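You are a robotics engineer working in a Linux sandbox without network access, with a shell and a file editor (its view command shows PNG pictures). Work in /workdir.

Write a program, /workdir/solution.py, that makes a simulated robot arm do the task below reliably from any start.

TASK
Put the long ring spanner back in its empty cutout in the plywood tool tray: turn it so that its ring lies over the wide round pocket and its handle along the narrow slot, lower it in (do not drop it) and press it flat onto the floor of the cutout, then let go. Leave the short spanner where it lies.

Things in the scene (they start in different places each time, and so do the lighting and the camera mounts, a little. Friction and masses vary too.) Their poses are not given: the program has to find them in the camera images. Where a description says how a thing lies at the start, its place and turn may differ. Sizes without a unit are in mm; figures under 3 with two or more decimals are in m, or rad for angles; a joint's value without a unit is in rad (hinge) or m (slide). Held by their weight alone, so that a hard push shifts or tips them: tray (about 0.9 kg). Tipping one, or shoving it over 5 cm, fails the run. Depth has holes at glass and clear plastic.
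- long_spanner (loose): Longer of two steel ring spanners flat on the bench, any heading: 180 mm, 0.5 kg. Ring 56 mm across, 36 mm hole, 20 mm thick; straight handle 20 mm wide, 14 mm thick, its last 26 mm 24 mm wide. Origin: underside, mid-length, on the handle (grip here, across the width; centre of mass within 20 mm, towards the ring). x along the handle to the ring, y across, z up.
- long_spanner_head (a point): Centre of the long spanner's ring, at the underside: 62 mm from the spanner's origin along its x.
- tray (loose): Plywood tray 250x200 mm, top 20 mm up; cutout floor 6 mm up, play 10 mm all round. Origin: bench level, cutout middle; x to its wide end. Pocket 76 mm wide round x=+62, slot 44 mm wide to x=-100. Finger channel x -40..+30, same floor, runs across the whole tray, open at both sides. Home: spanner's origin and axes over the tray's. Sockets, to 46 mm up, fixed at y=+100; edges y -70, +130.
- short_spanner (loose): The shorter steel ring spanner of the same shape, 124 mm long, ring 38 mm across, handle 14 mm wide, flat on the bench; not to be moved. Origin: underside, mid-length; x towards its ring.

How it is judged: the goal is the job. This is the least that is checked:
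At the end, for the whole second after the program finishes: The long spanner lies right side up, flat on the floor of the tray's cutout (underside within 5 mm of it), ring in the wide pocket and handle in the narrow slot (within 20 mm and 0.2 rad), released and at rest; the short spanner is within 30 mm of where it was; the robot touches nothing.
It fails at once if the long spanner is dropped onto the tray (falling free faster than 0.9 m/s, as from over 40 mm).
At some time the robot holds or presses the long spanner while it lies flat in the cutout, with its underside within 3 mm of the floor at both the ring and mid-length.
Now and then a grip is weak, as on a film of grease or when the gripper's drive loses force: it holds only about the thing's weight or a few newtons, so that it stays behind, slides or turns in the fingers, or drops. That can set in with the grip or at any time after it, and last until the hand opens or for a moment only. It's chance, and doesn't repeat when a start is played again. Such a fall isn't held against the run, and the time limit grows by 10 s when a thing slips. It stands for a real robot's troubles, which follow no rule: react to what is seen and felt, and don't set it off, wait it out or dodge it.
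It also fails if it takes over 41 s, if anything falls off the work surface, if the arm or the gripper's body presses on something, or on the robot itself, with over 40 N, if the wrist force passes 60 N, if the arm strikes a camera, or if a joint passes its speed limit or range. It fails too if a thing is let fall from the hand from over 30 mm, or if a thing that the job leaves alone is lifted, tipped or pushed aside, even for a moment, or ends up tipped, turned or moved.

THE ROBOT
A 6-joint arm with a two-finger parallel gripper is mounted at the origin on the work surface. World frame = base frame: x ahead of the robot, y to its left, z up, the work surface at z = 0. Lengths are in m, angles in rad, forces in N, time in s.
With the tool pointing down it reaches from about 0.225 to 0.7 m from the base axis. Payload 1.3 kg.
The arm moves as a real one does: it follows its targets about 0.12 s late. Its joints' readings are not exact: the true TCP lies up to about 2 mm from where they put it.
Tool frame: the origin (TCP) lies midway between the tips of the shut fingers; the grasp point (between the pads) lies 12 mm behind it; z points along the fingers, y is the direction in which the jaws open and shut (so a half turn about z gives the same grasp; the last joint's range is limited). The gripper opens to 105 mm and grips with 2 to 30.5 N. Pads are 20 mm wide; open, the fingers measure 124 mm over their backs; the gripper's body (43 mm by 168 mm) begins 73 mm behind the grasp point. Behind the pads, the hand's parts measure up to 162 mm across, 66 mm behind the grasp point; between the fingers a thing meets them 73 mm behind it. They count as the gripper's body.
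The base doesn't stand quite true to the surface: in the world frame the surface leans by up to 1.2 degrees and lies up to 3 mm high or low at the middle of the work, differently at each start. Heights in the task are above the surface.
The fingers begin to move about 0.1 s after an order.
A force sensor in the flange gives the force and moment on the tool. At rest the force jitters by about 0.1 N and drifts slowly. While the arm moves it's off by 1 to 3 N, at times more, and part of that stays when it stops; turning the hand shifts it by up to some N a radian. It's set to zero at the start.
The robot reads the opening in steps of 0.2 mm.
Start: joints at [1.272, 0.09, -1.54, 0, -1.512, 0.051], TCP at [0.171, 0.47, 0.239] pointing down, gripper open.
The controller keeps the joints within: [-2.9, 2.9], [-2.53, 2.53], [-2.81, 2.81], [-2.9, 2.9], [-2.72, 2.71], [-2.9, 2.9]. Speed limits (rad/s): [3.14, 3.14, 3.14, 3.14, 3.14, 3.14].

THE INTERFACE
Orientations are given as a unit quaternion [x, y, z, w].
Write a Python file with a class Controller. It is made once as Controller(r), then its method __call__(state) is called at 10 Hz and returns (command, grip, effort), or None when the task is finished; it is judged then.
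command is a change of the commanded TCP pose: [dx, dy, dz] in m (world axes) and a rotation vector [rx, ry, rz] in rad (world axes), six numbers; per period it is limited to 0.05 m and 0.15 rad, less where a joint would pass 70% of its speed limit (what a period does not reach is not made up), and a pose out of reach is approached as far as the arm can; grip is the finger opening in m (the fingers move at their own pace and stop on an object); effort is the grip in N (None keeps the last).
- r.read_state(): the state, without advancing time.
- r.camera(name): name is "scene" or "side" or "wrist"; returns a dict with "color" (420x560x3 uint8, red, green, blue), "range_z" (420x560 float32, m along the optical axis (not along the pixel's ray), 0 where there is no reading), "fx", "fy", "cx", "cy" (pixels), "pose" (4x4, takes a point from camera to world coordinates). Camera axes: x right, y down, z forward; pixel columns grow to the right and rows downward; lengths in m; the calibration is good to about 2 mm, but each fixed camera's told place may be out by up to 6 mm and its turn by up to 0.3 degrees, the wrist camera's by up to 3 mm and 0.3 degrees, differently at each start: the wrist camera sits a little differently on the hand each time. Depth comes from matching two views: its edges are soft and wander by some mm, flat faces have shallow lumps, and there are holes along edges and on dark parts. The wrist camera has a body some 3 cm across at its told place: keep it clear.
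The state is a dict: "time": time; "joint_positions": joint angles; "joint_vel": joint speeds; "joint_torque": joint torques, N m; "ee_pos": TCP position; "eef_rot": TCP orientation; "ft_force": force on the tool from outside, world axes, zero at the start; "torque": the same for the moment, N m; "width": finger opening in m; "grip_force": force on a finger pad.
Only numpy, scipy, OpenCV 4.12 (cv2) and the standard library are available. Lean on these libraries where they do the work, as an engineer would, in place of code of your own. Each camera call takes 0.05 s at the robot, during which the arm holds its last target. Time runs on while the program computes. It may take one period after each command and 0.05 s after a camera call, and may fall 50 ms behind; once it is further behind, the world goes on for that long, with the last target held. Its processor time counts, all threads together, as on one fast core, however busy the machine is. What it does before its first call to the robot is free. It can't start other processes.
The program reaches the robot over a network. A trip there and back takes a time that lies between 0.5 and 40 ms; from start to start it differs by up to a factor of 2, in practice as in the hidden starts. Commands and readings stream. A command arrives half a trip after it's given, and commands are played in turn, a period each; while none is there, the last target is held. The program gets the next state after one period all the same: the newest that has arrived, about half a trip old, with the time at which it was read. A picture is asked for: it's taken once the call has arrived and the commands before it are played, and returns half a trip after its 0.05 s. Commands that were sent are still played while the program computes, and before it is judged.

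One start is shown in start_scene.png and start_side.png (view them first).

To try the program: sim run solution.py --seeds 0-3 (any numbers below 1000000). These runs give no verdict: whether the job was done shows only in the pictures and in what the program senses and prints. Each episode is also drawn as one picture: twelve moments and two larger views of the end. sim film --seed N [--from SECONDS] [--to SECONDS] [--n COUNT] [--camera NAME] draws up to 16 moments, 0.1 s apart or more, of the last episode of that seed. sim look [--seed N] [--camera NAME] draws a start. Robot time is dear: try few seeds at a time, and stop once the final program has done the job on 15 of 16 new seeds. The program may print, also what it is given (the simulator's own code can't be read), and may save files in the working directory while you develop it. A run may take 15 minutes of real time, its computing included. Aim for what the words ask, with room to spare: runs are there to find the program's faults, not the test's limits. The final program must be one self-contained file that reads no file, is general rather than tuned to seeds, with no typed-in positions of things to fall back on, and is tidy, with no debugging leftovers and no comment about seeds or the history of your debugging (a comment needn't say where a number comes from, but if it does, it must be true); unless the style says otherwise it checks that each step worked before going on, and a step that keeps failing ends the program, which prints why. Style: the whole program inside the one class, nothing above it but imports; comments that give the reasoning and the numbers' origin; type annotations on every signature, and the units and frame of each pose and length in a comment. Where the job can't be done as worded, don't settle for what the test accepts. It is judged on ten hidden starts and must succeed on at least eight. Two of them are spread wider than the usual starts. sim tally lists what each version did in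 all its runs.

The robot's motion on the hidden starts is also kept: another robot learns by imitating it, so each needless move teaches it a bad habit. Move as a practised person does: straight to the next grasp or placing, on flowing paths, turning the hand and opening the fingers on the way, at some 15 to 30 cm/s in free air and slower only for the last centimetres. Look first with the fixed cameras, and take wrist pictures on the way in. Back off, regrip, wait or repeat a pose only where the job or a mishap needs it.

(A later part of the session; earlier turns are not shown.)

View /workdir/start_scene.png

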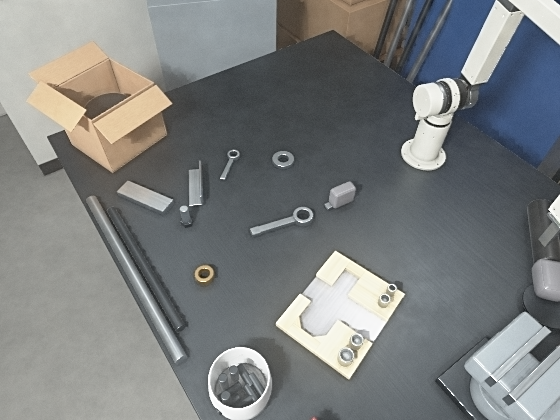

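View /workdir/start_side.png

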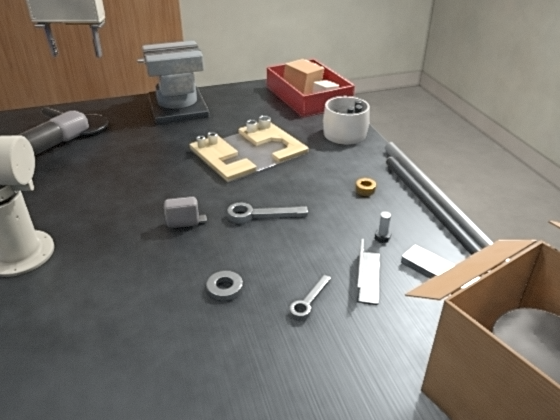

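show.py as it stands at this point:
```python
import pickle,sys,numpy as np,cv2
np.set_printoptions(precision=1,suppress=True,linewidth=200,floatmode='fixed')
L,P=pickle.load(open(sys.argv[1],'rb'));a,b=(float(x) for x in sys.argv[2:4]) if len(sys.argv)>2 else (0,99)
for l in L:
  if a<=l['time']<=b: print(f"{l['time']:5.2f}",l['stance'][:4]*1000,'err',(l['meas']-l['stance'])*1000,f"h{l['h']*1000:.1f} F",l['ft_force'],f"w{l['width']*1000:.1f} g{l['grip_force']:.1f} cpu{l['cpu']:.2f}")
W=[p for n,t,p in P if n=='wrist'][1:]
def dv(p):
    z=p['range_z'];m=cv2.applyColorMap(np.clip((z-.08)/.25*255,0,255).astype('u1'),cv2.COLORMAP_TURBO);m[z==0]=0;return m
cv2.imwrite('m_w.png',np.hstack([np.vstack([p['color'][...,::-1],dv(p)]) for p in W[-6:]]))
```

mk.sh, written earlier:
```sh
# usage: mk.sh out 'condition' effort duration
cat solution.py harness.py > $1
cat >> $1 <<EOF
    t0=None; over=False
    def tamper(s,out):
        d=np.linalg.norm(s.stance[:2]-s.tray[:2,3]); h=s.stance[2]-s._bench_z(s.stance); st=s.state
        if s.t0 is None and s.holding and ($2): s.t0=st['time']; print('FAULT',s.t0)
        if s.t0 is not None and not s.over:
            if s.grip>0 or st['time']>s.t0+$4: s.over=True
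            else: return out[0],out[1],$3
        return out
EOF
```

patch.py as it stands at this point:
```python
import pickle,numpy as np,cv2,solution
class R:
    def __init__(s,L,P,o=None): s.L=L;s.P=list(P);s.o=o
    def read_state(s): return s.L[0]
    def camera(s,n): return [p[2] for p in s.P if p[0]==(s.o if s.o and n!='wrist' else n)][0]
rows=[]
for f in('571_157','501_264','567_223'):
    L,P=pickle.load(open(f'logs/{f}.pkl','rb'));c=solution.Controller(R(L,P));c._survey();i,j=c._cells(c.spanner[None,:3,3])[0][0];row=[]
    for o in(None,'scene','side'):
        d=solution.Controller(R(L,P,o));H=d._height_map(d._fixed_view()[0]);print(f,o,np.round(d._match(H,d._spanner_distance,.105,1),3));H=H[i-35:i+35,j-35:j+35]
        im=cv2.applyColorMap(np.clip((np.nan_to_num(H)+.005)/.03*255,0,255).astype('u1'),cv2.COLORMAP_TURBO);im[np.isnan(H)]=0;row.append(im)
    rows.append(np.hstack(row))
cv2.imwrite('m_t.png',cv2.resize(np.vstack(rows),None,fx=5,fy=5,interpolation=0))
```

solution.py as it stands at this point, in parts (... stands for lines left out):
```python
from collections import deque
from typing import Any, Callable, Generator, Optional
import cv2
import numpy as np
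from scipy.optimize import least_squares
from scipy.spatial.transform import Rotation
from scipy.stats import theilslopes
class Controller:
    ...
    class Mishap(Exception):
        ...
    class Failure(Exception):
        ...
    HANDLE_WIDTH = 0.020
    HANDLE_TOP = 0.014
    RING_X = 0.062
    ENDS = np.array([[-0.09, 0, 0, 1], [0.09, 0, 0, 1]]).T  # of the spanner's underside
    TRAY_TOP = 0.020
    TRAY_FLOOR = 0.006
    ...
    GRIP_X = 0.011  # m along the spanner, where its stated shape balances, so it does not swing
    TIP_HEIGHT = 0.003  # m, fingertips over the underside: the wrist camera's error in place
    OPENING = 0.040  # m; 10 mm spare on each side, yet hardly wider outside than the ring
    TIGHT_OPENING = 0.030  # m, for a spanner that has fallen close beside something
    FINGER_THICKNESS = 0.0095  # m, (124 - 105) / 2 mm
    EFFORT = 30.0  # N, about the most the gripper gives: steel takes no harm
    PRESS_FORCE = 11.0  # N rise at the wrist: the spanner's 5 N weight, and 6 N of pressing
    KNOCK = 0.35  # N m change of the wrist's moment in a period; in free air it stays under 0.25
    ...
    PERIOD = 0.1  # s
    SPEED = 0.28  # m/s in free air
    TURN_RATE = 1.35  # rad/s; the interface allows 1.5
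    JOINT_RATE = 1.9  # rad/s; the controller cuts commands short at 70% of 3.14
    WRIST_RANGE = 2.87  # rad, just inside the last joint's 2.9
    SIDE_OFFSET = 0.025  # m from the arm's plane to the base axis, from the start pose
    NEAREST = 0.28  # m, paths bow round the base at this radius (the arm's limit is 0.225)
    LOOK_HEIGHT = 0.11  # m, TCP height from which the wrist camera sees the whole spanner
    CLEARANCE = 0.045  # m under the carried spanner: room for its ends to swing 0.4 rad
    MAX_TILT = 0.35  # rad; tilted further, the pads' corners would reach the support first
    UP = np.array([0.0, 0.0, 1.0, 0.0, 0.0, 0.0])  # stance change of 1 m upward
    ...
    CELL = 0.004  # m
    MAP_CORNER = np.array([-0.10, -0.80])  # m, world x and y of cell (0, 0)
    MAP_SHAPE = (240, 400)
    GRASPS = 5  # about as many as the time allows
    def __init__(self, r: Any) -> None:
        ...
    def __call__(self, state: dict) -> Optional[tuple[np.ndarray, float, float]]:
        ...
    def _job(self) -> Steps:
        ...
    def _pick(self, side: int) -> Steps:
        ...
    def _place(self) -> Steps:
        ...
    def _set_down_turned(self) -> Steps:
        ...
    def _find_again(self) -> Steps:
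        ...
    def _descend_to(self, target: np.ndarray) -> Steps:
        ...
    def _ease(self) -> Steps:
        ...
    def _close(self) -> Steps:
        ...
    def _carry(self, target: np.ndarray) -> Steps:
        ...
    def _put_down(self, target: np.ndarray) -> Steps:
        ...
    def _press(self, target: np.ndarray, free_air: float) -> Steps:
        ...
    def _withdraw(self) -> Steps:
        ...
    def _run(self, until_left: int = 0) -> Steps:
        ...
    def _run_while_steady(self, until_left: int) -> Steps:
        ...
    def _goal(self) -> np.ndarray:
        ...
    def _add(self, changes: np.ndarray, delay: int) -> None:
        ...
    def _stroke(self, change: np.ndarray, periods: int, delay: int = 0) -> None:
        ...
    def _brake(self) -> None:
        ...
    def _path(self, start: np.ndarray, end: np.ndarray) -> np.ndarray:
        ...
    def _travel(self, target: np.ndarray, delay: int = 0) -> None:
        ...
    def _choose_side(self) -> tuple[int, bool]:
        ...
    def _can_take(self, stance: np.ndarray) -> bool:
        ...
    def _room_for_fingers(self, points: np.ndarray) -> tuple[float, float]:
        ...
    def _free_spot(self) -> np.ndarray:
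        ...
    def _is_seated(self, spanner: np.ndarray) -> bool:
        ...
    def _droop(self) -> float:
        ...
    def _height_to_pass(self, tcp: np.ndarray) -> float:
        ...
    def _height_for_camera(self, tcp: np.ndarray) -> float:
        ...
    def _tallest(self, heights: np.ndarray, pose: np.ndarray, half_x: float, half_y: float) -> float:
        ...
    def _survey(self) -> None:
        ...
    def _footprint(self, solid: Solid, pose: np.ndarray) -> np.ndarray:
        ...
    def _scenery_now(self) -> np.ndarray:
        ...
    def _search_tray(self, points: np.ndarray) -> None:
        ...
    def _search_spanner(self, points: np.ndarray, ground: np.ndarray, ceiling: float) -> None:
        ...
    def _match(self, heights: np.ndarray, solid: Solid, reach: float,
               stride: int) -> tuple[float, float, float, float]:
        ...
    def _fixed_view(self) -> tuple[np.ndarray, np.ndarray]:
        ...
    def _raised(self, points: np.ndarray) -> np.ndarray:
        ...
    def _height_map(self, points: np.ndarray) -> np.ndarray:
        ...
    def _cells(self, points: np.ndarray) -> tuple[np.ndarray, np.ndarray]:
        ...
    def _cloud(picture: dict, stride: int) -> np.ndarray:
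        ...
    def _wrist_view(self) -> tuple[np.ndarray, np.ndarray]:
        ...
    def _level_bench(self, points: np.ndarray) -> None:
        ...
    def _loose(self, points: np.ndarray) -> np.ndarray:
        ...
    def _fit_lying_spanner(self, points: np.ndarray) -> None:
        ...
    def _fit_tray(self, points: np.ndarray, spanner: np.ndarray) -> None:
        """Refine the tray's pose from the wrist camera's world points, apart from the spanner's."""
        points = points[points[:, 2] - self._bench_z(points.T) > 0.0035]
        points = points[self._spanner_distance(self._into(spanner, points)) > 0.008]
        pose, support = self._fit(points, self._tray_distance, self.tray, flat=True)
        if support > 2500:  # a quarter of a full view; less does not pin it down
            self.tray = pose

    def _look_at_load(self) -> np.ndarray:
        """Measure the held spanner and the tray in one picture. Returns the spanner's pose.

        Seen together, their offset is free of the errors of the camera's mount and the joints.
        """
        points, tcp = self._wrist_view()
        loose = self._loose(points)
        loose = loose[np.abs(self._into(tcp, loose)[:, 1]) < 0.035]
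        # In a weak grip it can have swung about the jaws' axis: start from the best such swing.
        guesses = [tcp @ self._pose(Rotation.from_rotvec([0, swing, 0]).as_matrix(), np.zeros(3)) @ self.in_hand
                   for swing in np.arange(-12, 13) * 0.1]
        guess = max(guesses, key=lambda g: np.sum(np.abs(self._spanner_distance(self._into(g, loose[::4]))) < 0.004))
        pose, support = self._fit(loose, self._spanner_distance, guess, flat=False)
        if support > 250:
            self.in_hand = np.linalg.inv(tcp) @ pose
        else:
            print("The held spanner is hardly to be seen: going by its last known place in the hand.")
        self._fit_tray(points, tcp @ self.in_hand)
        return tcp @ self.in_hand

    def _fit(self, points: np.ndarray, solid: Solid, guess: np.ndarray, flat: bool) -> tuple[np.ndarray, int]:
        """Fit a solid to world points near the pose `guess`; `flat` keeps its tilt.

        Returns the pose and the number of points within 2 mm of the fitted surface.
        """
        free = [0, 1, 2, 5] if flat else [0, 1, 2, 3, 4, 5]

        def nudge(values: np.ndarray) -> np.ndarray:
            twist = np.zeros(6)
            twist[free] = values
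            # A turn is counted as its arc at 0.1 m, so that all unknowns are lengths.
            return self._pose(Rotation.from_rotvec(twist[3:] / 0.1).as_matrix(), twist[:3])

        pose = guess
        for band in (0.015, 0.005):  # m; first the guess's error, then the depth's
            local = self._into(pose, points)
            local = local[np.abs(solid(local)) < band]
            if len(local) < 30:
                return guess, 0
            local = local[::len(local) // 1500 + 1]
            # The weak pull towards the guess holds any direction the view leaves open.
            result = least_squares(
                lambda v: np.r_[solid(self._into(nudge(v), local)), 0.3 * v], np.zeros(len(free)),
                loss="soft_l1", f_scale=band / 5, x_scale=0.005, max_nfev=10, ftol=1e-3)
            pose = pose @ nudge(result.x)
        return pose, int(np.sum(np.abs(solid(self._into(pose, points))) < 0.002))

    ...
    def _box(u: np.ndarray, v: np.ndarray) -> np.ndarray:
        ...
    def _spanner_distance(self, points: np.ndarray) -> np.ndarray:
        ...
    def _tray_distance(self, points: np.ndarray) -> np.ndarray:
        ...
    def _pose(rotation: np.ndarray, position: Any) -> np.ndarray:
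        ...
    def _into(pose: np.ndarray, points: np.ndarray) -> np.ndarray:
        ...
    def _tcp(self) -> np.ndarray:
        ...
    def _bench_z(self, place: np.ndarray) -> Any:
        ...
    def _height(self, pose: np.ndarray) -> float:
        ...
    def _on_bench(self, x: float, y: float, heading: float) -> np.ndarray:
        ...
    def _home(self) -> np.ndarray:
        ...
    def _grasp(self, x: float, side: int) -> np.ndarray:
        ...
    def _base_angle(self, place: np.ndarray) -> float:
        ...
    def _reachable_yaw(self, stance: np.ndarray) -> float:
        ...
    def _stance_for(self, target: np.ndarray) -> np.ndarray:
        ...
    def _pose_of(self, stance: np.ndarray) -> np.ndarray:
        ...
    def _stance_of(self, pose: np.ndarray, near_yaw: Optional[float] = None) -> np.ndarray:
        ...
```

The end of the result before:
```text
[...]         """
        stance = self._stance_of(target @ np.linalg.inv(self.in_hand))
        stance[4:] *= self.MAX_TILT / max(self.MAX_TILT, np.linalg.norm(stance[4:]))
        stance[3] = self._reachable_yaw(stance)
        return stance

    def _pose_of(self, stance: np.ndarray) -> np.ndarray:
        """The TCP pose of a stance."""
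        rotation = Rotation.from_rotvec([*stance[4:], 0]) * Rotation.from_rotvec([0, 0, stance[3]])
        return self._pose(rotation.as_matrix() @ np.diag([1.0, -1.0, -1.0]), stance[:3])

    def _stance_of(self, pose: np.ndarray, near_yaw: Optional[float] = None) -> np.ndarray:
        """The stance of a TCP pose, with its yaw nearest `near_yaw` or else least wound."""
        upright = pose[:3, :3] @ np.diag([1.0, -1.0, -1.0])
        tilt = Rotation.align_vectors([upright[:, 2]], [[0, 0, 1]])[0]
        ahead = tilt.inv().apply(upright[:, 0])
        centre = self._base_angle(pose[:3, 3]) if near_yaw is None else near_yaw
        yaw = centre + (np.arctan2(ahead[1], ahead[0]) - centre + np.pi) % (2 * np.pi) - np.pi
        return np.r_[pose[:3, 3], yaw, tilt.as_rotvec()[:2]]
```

```bash
cd /workdir; sim run solution.py --seeds 100-107 | grep -v drawn
```

```text
seed 100: ran (12.02 s, 0.42 s of it while the program computed)
  peaks (forces smoothed over 0.04 s; joint_speed as a share of its limit): {'wrist_N': 8.82, 'joint_speed': 0.35}
  printed:
    Done: the spanner lies flat in its cutout.
seed 101: ran (13.52 s, 0.61 s of it while the program computed)
  peaks (forces smoothed over 0.04 s; joint_speed as a share of its limit): {'wrist_N': 9.85, 'joint_speed': 0.27}
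  printed:
    Done: the spanner lies flat in its cutout.
seed 102: ran (17.32 s, 1.14 s of it while the program computed)
  peaks (forces smoothed over 0.04 s; joint_speed as a share of its limit): {'wrist_N': 9.57, 'joint_speed': 0.27}
  printed:
    At 6.5 s: the spanner slipped out of the fingers.
    Done: the spanner lies flat in its cutout.
seed 103: ran (11.87 s, 0.75 s of it while the program computed)
  peaks (forces smoothed over 0.04 s; joint_speed as a share of its limit): {'wrist_N': 8.32, 'joint_speed': 0.22}
  printed:
    Done: the spanner lies flat in its cutout.
seed 104: ran (11.12 s, 0.54 s of it while the program computed)
  peaks (forces smoothed over 0.04 s; joint_speed as a share of its limit): {'wrist_N': 8.91, 'joint_speed': 0.46}
  printed:
    Done: the spanner lies flat in its cutout.
seed 105: ran (25.2 s, 1.53 s of it while the program computed)
  peaks (forces smoothed over 0.04 s; joint_speed as a share of its limit): {'wrist_N': 12.99, 'joint_speed': 0.5}
  printed:
    At 6.0 s: the spanner slipped out of the fingers.
    The spanner is not flat in the cutout: raising it to aim again.
    The spanner is not flat in the cutout: raising it to aim again.
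    At 18.4 s: the spanner will not seat in this grip.
    Done: the spanner lies flat in its cutout.
seed 106: ran (12.09 s, 0.68 s of it while the program computed)
  peaks (forces smoothed over 0.04 s; joint_speed as a share of its limit): {'wrist_N': 8.04, 'joint_speed': 0.34}
  printed:
    Done: the spanner lies flat in its cutout.
seed 107: ran (12.4 s, 0.8 s of it while the program computed)
  peaks (forces smoothed over 0.04 s; joint_speed as a share of its limit): {'wrist_N': 10.04, 'joint_speed': 0.33}
  printed:
    Done: the spanner lies flat in its cutout.
8 run
```

```bash
cd /workdir; ls pics | grep 10[0-9]; sim film --seed 105 --from 5 --to 20 --n 16 --camera wrist; cp pics/film_*_105.png m_f.png
```

View /workdir/m_f.png

```text
film_38_100.png
film_38_101.png
film_38_102.png
film_38_103.png
film_38_104.png
film_38_105.png
film_38_106.png
film_38_107.png
picture: /workdir/pics/part_1_105.png
```

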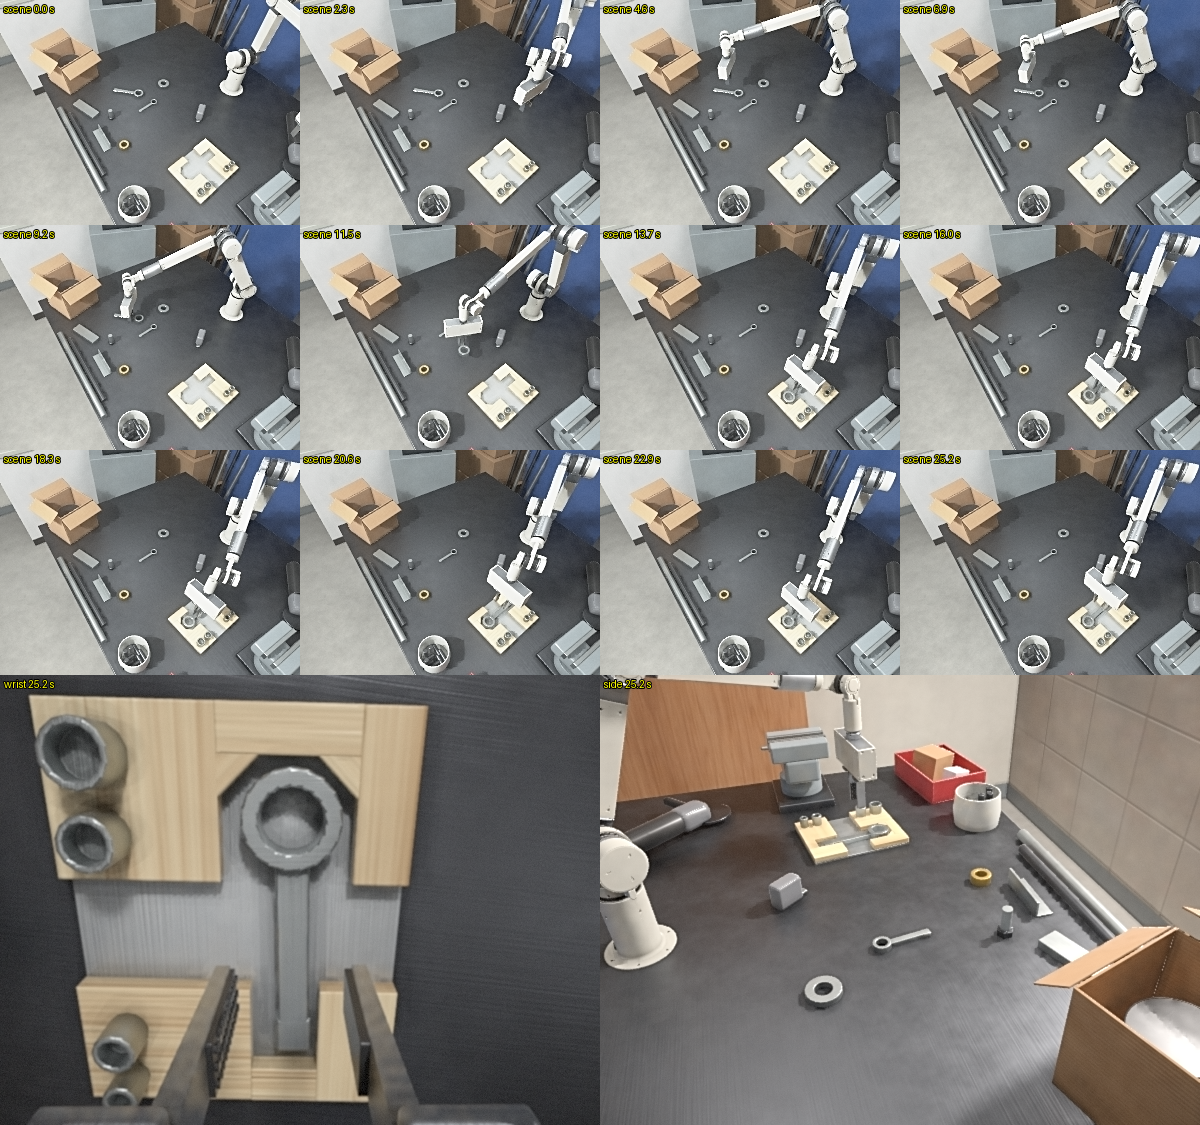

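View /workdir/pics/part_1_105.png

```bash
cd /workdir; sh mk.sh f1.py 'True' 2.0 99; sim run f1.py --seeds 105 | cut -c1-130
```

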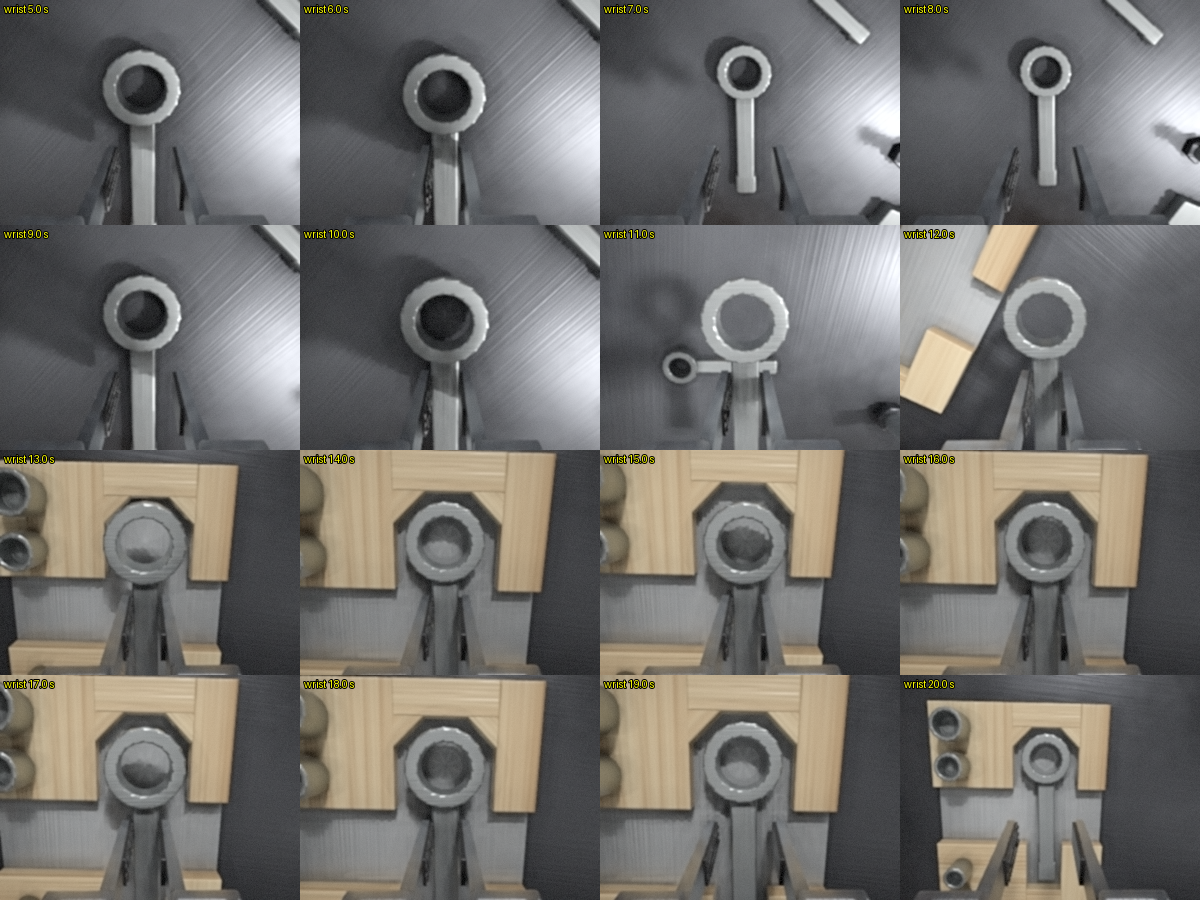

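```text
seed 105: ran (16.82 s, 0.97 s of it while the program computed)
  peaks (forces smoothed over 0.04 s; joint_speed as a share of its limit): {'wrist_N': 8.38, 'joint_speed': 0.53}
  printed:
    match [0.5    0.272  0.1396 0.0706]
    0.06 fit tray moved [ 2.438 -0.789  0.213 -0.031  0.     0.   ] (3872,) 0.040s
    match [ 0.544  -0.308   2.3736  0.1153]
    0.06 fit span moved [ 2.15  -0.652  0.025 -0.032  0.     0.   ] (972,) 0.036s
    4.14 fit span moved [ 3.817 -8.277 -0.136 -0.002  0.001  0.   ] (949,) 0.016s
    room (0.011, 0.04) spanner [ 546.186 -297.534    2.964    2.339   -0.006    0.009]
    5.60 seated False [ -18.402 -570.469   -6.324    2.23     0.       0.   ]
    FAULT 5.6
    5.90 fit span moved [ 0.664 -3.726 -0.566  0.011  0.012 -0.005] (1821,) 0.016s
    5.90 fit tray moved [ 0.  0.  0. -0.  0.  0.] (0,) 0.000s
    The grip gave way or the spanner knocked something: carrying on from a fresh look.
    At 6.3 s: the spanner slipped out of the fingers.
    match [0.5    0.272  0.1396 0.0617]
    7.37 fit tray moved [ 2.249 -0.246  0.602 -0.033  0.     0.   ] (3925,) 0.028s
    match [ 0.544  -0.304   2.3736  0.118 ]
    7.37 fit span moved [ 2.468 -0.97   0.7   -0.046  0.     0.   ] (1038,) 0.016s
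    8.28 fit span moved [ 4.158 -7.034 -0.744  0.018  0.002 -0.   ] (1084,) 0.016s
    room (0.011, 0.04) spanner [ 545.155 -293.735    3.004    2.345   -0.006    0.009]
    9.75 seated False [ -17.662 -567.153   -6.645    2.239    0.       0.   ]
    12.35 fit span moved [ 0.614 -3.468 -0.188  0.003  0.001  0.001] (1809,) 0.012s
    12.35 fit tray moved [ 7.563  1.074 -0.267 -0.001  0.     0.   ] (10934,) 0.016s
    14.31 fit span moved [-0.146 -0.319  0.174  0.008  0.003 -0.001] (1896,) 0.012s
    14.31 fit tray moved [-0.261 -0.993  0.035  0.008  0.     0.   ] (12060,) 0.012s
    14.31 seated True [ 2.024  1.39  -0.342 -0.    -0.003  0.001]
    15.47 fit tray moved [-0.005  0.991  0.007 -0.001  0.     0.   ] (8958,) 0.012s
    15.47 fit span moved [ 2.297  1.728 -0.323 -0.003 -0.005  0.004] (1215,) 0.008s
    15.47 seated True [ 2.301  0.739 -0.33  -0.002  0.    -0.   ]
    Done: the spanner lies flat in its cutout.
    logs/509_274.pkl max q6 2.795
seed 105 drawn, picture: /workdir/pics/film_39_105.png
1 run
```

```bash
cd /workdir; python3 - <<'E'
import cv2,numpy as np
im=cv2.imread('pics/part_1_105.png')
t=lambda k:im[(k//4)*225:(k//4+1)*225,(k%4)*300+60:(k%4)*300+240]
cv2.imwrite('m_t.png',cv2.resize(np.vstack([np.hstack([t(k) for k in r]) for r in((5,6,7,8,9),(10,11,12,13,14))]),None,fx=2.2,fy=2.2,interpolation=cv2.INTER_CUBIC))
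E
python3 show.py logs/509_274.pkl 12.3 14.6 | cut -c1-150
```

View /workdir/m_t.png

```text
12.35 [514.5 266.1  73.9 137.9] err [  1.9 -41.5   6.6 165.5   3.6  -8.0] h78.1 F [ 2.9 -2.8 -5.0] w19.6 g30.0 cpu0.05
12.51 [516.6 274.4  69.7 111.1] err [ -1.6 -22.1  10.6  88.8   4.7  -7.3] h77.9 F [ 2.6 -2.9 -4.7] w19.6 g30.0 cpu0.00
12.61 [518.9 277.8  62.0 103.8] err [ -3.5 -14.1  17.0  48.2   4.9  -7.0] h76.8 F [ 1.4 -1.9 -5.0] w19.6 g30.0 cpu0.00
12.71 [519.7 278.5  52.2 103.3] err [-3.0 -5.7 23.6 18.7  4.6 -6.2] h73.5 F [ 2.4 -2.7 -4.7] w19.6 g30.0 cpu0.00
12.81 [519.7 278.5  42.3 103.3] err [-0.8 -0.9 25.8  5.3  4.6 -6.2] h65.9 F [ 3.4 -2.8 -3.2] w19.6 g30.0 cpu0.00
12.91 [519.7 278.5  34.0 103.3] err [ 0.5  0.3 23.3  0.9  3.2 -4.2] h55.1 F [ 2.8 -3.5 -4.7] w19.6 g30.0 cpu0.00
13.01 [519.7 278.5  27.3 103.3] err [ 2.2  1.1 20.5 -0.1  3.6 -6.0] h45.6 F [ 3.4 -2.8 -4.3] w19.6 g30.0 cpu0.00
13.11 [519.7 278.5  22.3 103.3] err [ 1.5  0.7 15.6 -0.4  2.2 -3.7] h35.7 F [ 3.4 -3.4 -4.0] w19.6 g30.0 cpu0.00
13.21 [519.7 278.5  18.5 103.3] err [ 0.7  0.2 11.2 -0.4  0.8 -1.6] h27.5 F [ 2.5 -3.1 -4.6] w19.6 g30.0 cpu0.00
13.31 [519.7 278.5  16.1 103.3] err [ 0.4 -0.0  7.9 -0.4  0.3 -1.0] h21.8 F [ 3.5 -3.1 -5.2] w19.6 g30.0 cpu0.00
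13.41 [519.7 278.5  15.3 103.3] err [ 0.4 -0.0  4.6 -0.4  0.2 -1.0] h17.7 F [ 2.3 -3.6 -4.8] w19.6 g30.0 cpu0.00
13.51 [519.7 278.5  13.8 103.3] err [ 0.2  0.0  3.3 -0.1  0.1 -0.8] h15.0 F [ 3.2 -3.2 -4.5] w19.6 g30.0 cpu0.00
13.61 [519.7 278.5  12.3 103.3] err [ 0.2  0.1  3.6  0.0  0.1 -0.9] h13.7 F [ 3.1 -2.8 -4.1] w19.6 g30.0 cpu0.00
13.71 [519.7 278.5  10.8 103.3] err [ 0.3  0.2  3.9  0.1  0.4 -1.3] h12.5 F [ 3.4 -3.1 -4.0] w19.6 g30.0 cpu0.00
13.81 [519.7 278.5   9.3 103.3] err [ 0.2  0.2  3.8  0.0  0.3 -1.1] h10.9 F [ 3.3 -2.8 -4.7] w19.6 g30.0 cpu0.00
13.91 [519.7 278.5   8.8 103.3] err [ 0.4  0.2  3.1  0.1  0.3 -1.5] h9.8 F [ 2.5 -2.8 -0.5] w19.6 g30.0 cpu0.00
14.01 [519.7 278.5   8.3 103.3] err [ 1.0  0.5  3.6  0.2  1.2 -3.4] h9.8 F [ 1.7 -3.6  2.5] w19.6 g30.0 cpu0.00
14.11 [519.7 278.5   7.8 103.3] err [ 1.3  0.7  4.1  0.2  1.8 -4.5] h9.7 F [ 1.4 -3.6  5.2] w19.6 g30.0 cpu0.00
14.21 [519.7 278.5   7.8 103.3] err [ 1.6  0.8  4.1  0.3  2.1 -5.3] h9.7 F [ 1.1 -3.8  7.6] w19.6 g30.0 cpu0.00
14.31 [519.7 278.5  10.9 103.3] err [ 1.8  0.9  1.0  0.3  2.4 -5.9] h9.7 F [ 0.8 -3.9  8.5] w19.6 g30.0 cpu0.04
14.47 [519.7 278.5  10.9 103.3] err [ 1.8  0.9  1.0  0.3  2.5 -6.1] h9.7 F [ 0.9 -3.9  8.6] w19.6 g30.0 cpu0.00
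14.57 [519.7 278.5  10.9 103.3] err [ 1.8  0.9  1.0  0.4  2.5 -6.0] h9.7 F [ 2.7 -2.8  6.3] w19.6 g30.0 cpu0.00
```

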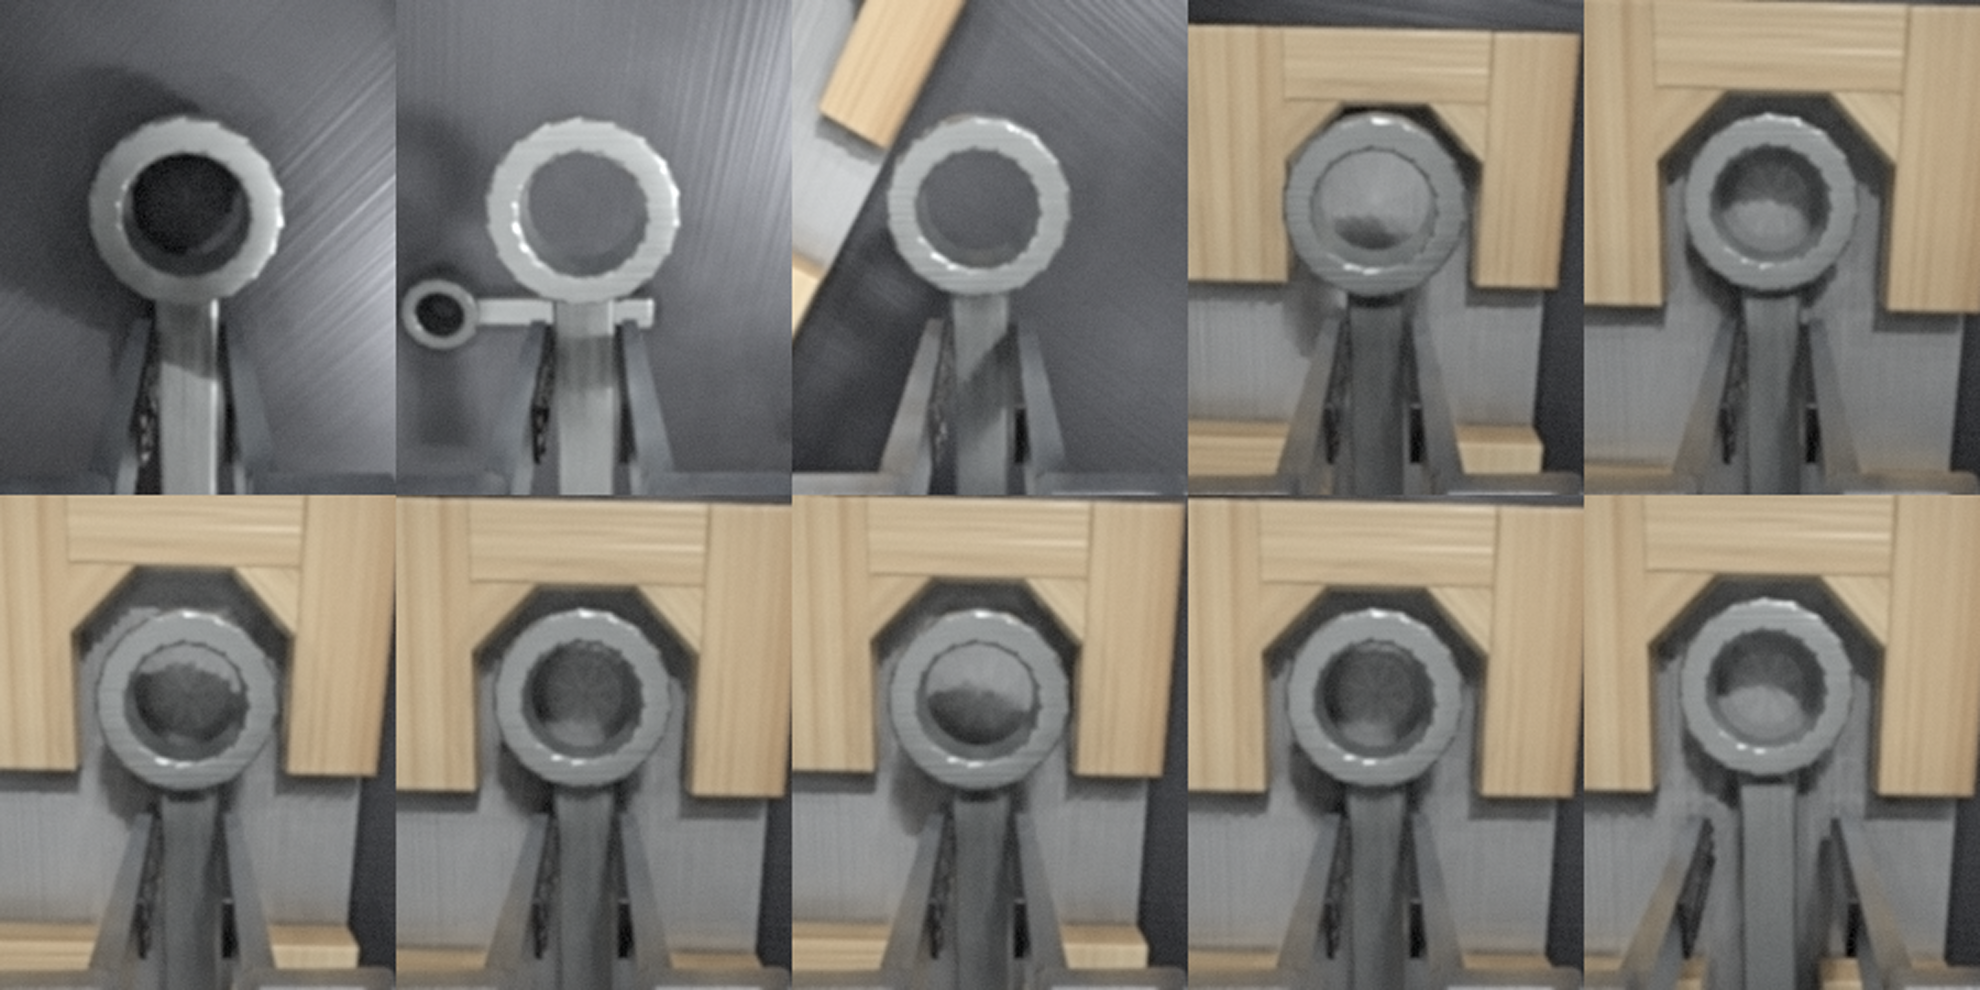

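```bash
cd /workdir; cat > inhand.py <<'E'
import pickle,glob,sys,numpy as np,solution,time
from scipy.spatial.transform import Rotation as Ro
np.set_printoptions(precision=1,suppress=True,linewidth=170)
class R:
    def __init__(s,L,P): s.L=L;s.P=list(P);s.hold=False
    def read_state(s): return s.L[0]
    def camera(s,n):
        if not s.hold:
            m,t,s.p=s.P.pop(0);assert m==n
        return s.p
class C(solution.Controller):
    def _look_at_load(s):
        r=super()._look_at_load();true,tray=s.in_hand.copy(),s.tray.copy();s.robot.hold=True;o=[];t=time.process_time()
        for sw,dz in((0,0),(0,.005),(0,.008),(0,.011),(0,-.005),(.25,.006),(-.25,.006),(.65,.004),(-.65,.008)):
            s.in_hand=np.linalg.inv(s._pose(Ro.from_rotvec([0,sw,0]).as_matrix(),[0,0,dz]))@true
            super()._look_at_load();o.append(np.abs((s.in_hand-true)@s.ENDS).max()*1e3);s.tray=tray.copy()
        print(np.array(o),round((time.process_time()-t)/9,3));s.in_hand=true;s.robot.hold=False;return r
for f in ('509_274','521_317','437_136','511_194','562_129'):
    L,P=pickle.load(open(f'logs/{f}.pkl','rb'));c=C(R(L,P));print(f)
    try:
      for l in L:
        if c(l) is None: break
    except Exception as e: print('x',repr(e))
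E
OMP_NUM_THREADS=1 python3 inhand.py | grep '^[[0-9x]'
python3 - <<'E'
s=open('solution.py').read()
i=s.index("        # In a weak grip it can have swung");j=s.index("        if support > 250")
s=s[:i]+'''        guess = tcp @ self._shift_in_fingers(self._into(tcp, loose)) @ self.in_hand
        pose, support = self._fit(loose, self._spanner_distance, guess, flat=False)
'''+s[j:]
s=s.replace("    def _fit(self,",'''    def _shift_in_fingers(self, points: np.ndarray) -> np.ndarray:
        """Roughly how the held spanner has moved, as a tool-frame transform, from tool-frame points.

        In a weak grip it can swing about the jaws' axis and slide along the fingers, by more than
        a fit can follow. The winner has the most points on the spanner's upper faces.
        """
        points = points[::len(points) // 300 + 1]
        swings = Rotation.from_rotvec(np.outer(np.arange(-12, 13) * 0.1, [0, 1, 0])).as_matrix()
        shifts = [self._pose(swing, [0, 0, slide]) for slide in (0, 0.004, -0.004, 0.008, 0.012) for swing in swings]
        local = np.vstack([self._into(shift @ self.in_hand, points) for shift in shifts])
        on_top = (np.abs(self._spanner_distance(local)) < 0.003) & (local[:, 2] > self.HANDLE_TOP - 0.003)
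        return shifts[np.argmax(on_top.reshape(len(shifts), len(points)).sum(axis=1))]

    def _fit(self,''')
open('solution.py','w').write(s)
E
echo after;OMP_NUM_THREADS=1 python3 inhand.py | grep '^[[0-9x]'
```

```text
509_274
[ 0.  20.7 20.6 20.6  0.4 20.7 20.7  0.  20.6] 0.012
[ 0.2 21.1 21.1 20.9  0.3 21.1 21.1  0.  21.1] 0.024
[ 0.  20.6 20.6 20.6  0.1 20.6 20.6  0.  20.6] 0.022
521_317
[ 0.  21.2 21.1 21.2  0.  21.2 21.2  0.  21.2] 0.042
[ 0.8 21.2 21.2 21.2  0.5 21.2 21.2  0.6 21.1] 0.043
437_136
[ 0.4  0.1 13.2 13.2  8.1  0.3  0.3  0.1  0.1] 0.022
[ 0.2 13.7 13.6 13.7  8.   0.1  0.1  0.   0.1] 0.02
[ 0.1 13.  12.9 13.   8.1  0.1  0.1  0.2  0.6] 0.019
[ 0.1  0.6 13.  13.   0.   0.6  0.6  0.6  0.9] 0.026
511_194
[ 0.  20.9 20.9 20.9  0.  20.9 20.9  0.  20.6] 0.023
[ 0.  20.9 21.  21.   0.  20.9 20.9  0.  21. ] 0.025
[ 0.  20.9 20.9 20.9  0.  20.9 20.9  0.  20.9] 0.024
[ 1.5 20.9 21.1 21.1  1.5 21.1 21.1  1.5 21.1] 0.023
562_129
x AssertionError()
after
509_274
[ 0.  20.7 20.6 20.6  0.4 20.7 20.7  0.  20.6] 0.012
[ 0.2 21.1 21.1 20.9  0.3 21.1 21.1  0.  21.1] 0.022
[ 0.  20.6 20.6 20.6  0.1 20.6 20.6  0.  20.6] 0.031
521_317
[ 0.  21.2 21.1 21.2  0.  21.2 21.2  0.  21.2] 0.022
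[ 0.8 21.2 21.2 21.2  0.5 21.2 21.2  0.6 21.1] 0.023
437_136
[ 0.4  0.1 13.2 13.2  8.1  0.3  0.3  0.1  0.1] 0.022
[ 0.2 13.7 13.6 13.7  8.   0.1  0.1  0.   0.1] 0.02
[ 0.1 13.  12.9 13.   8.1  0.1  0.1  0.2  0.6] 0.02
[ 0.1  0.6 13.  13.   0.   0.6  0.6  0.6  0.9] 0.026
511_194
[ 0.  20.9 20.9 20.9  0.  20.9 20.9  0.  20.6] 0.022
[ 0.  20.9 21.  21.   0.  20.9 20.9  0.  21. ] 0.023
[ 0.  20.9 20.9 20.9  0.  20.9 20.9  0.  20.9] 0.023
[ 1.5 20.9 21.1 21.1  1.5 21.1 21.1  1.5 21.1] 0.022
562_129
x AssertionError()
```

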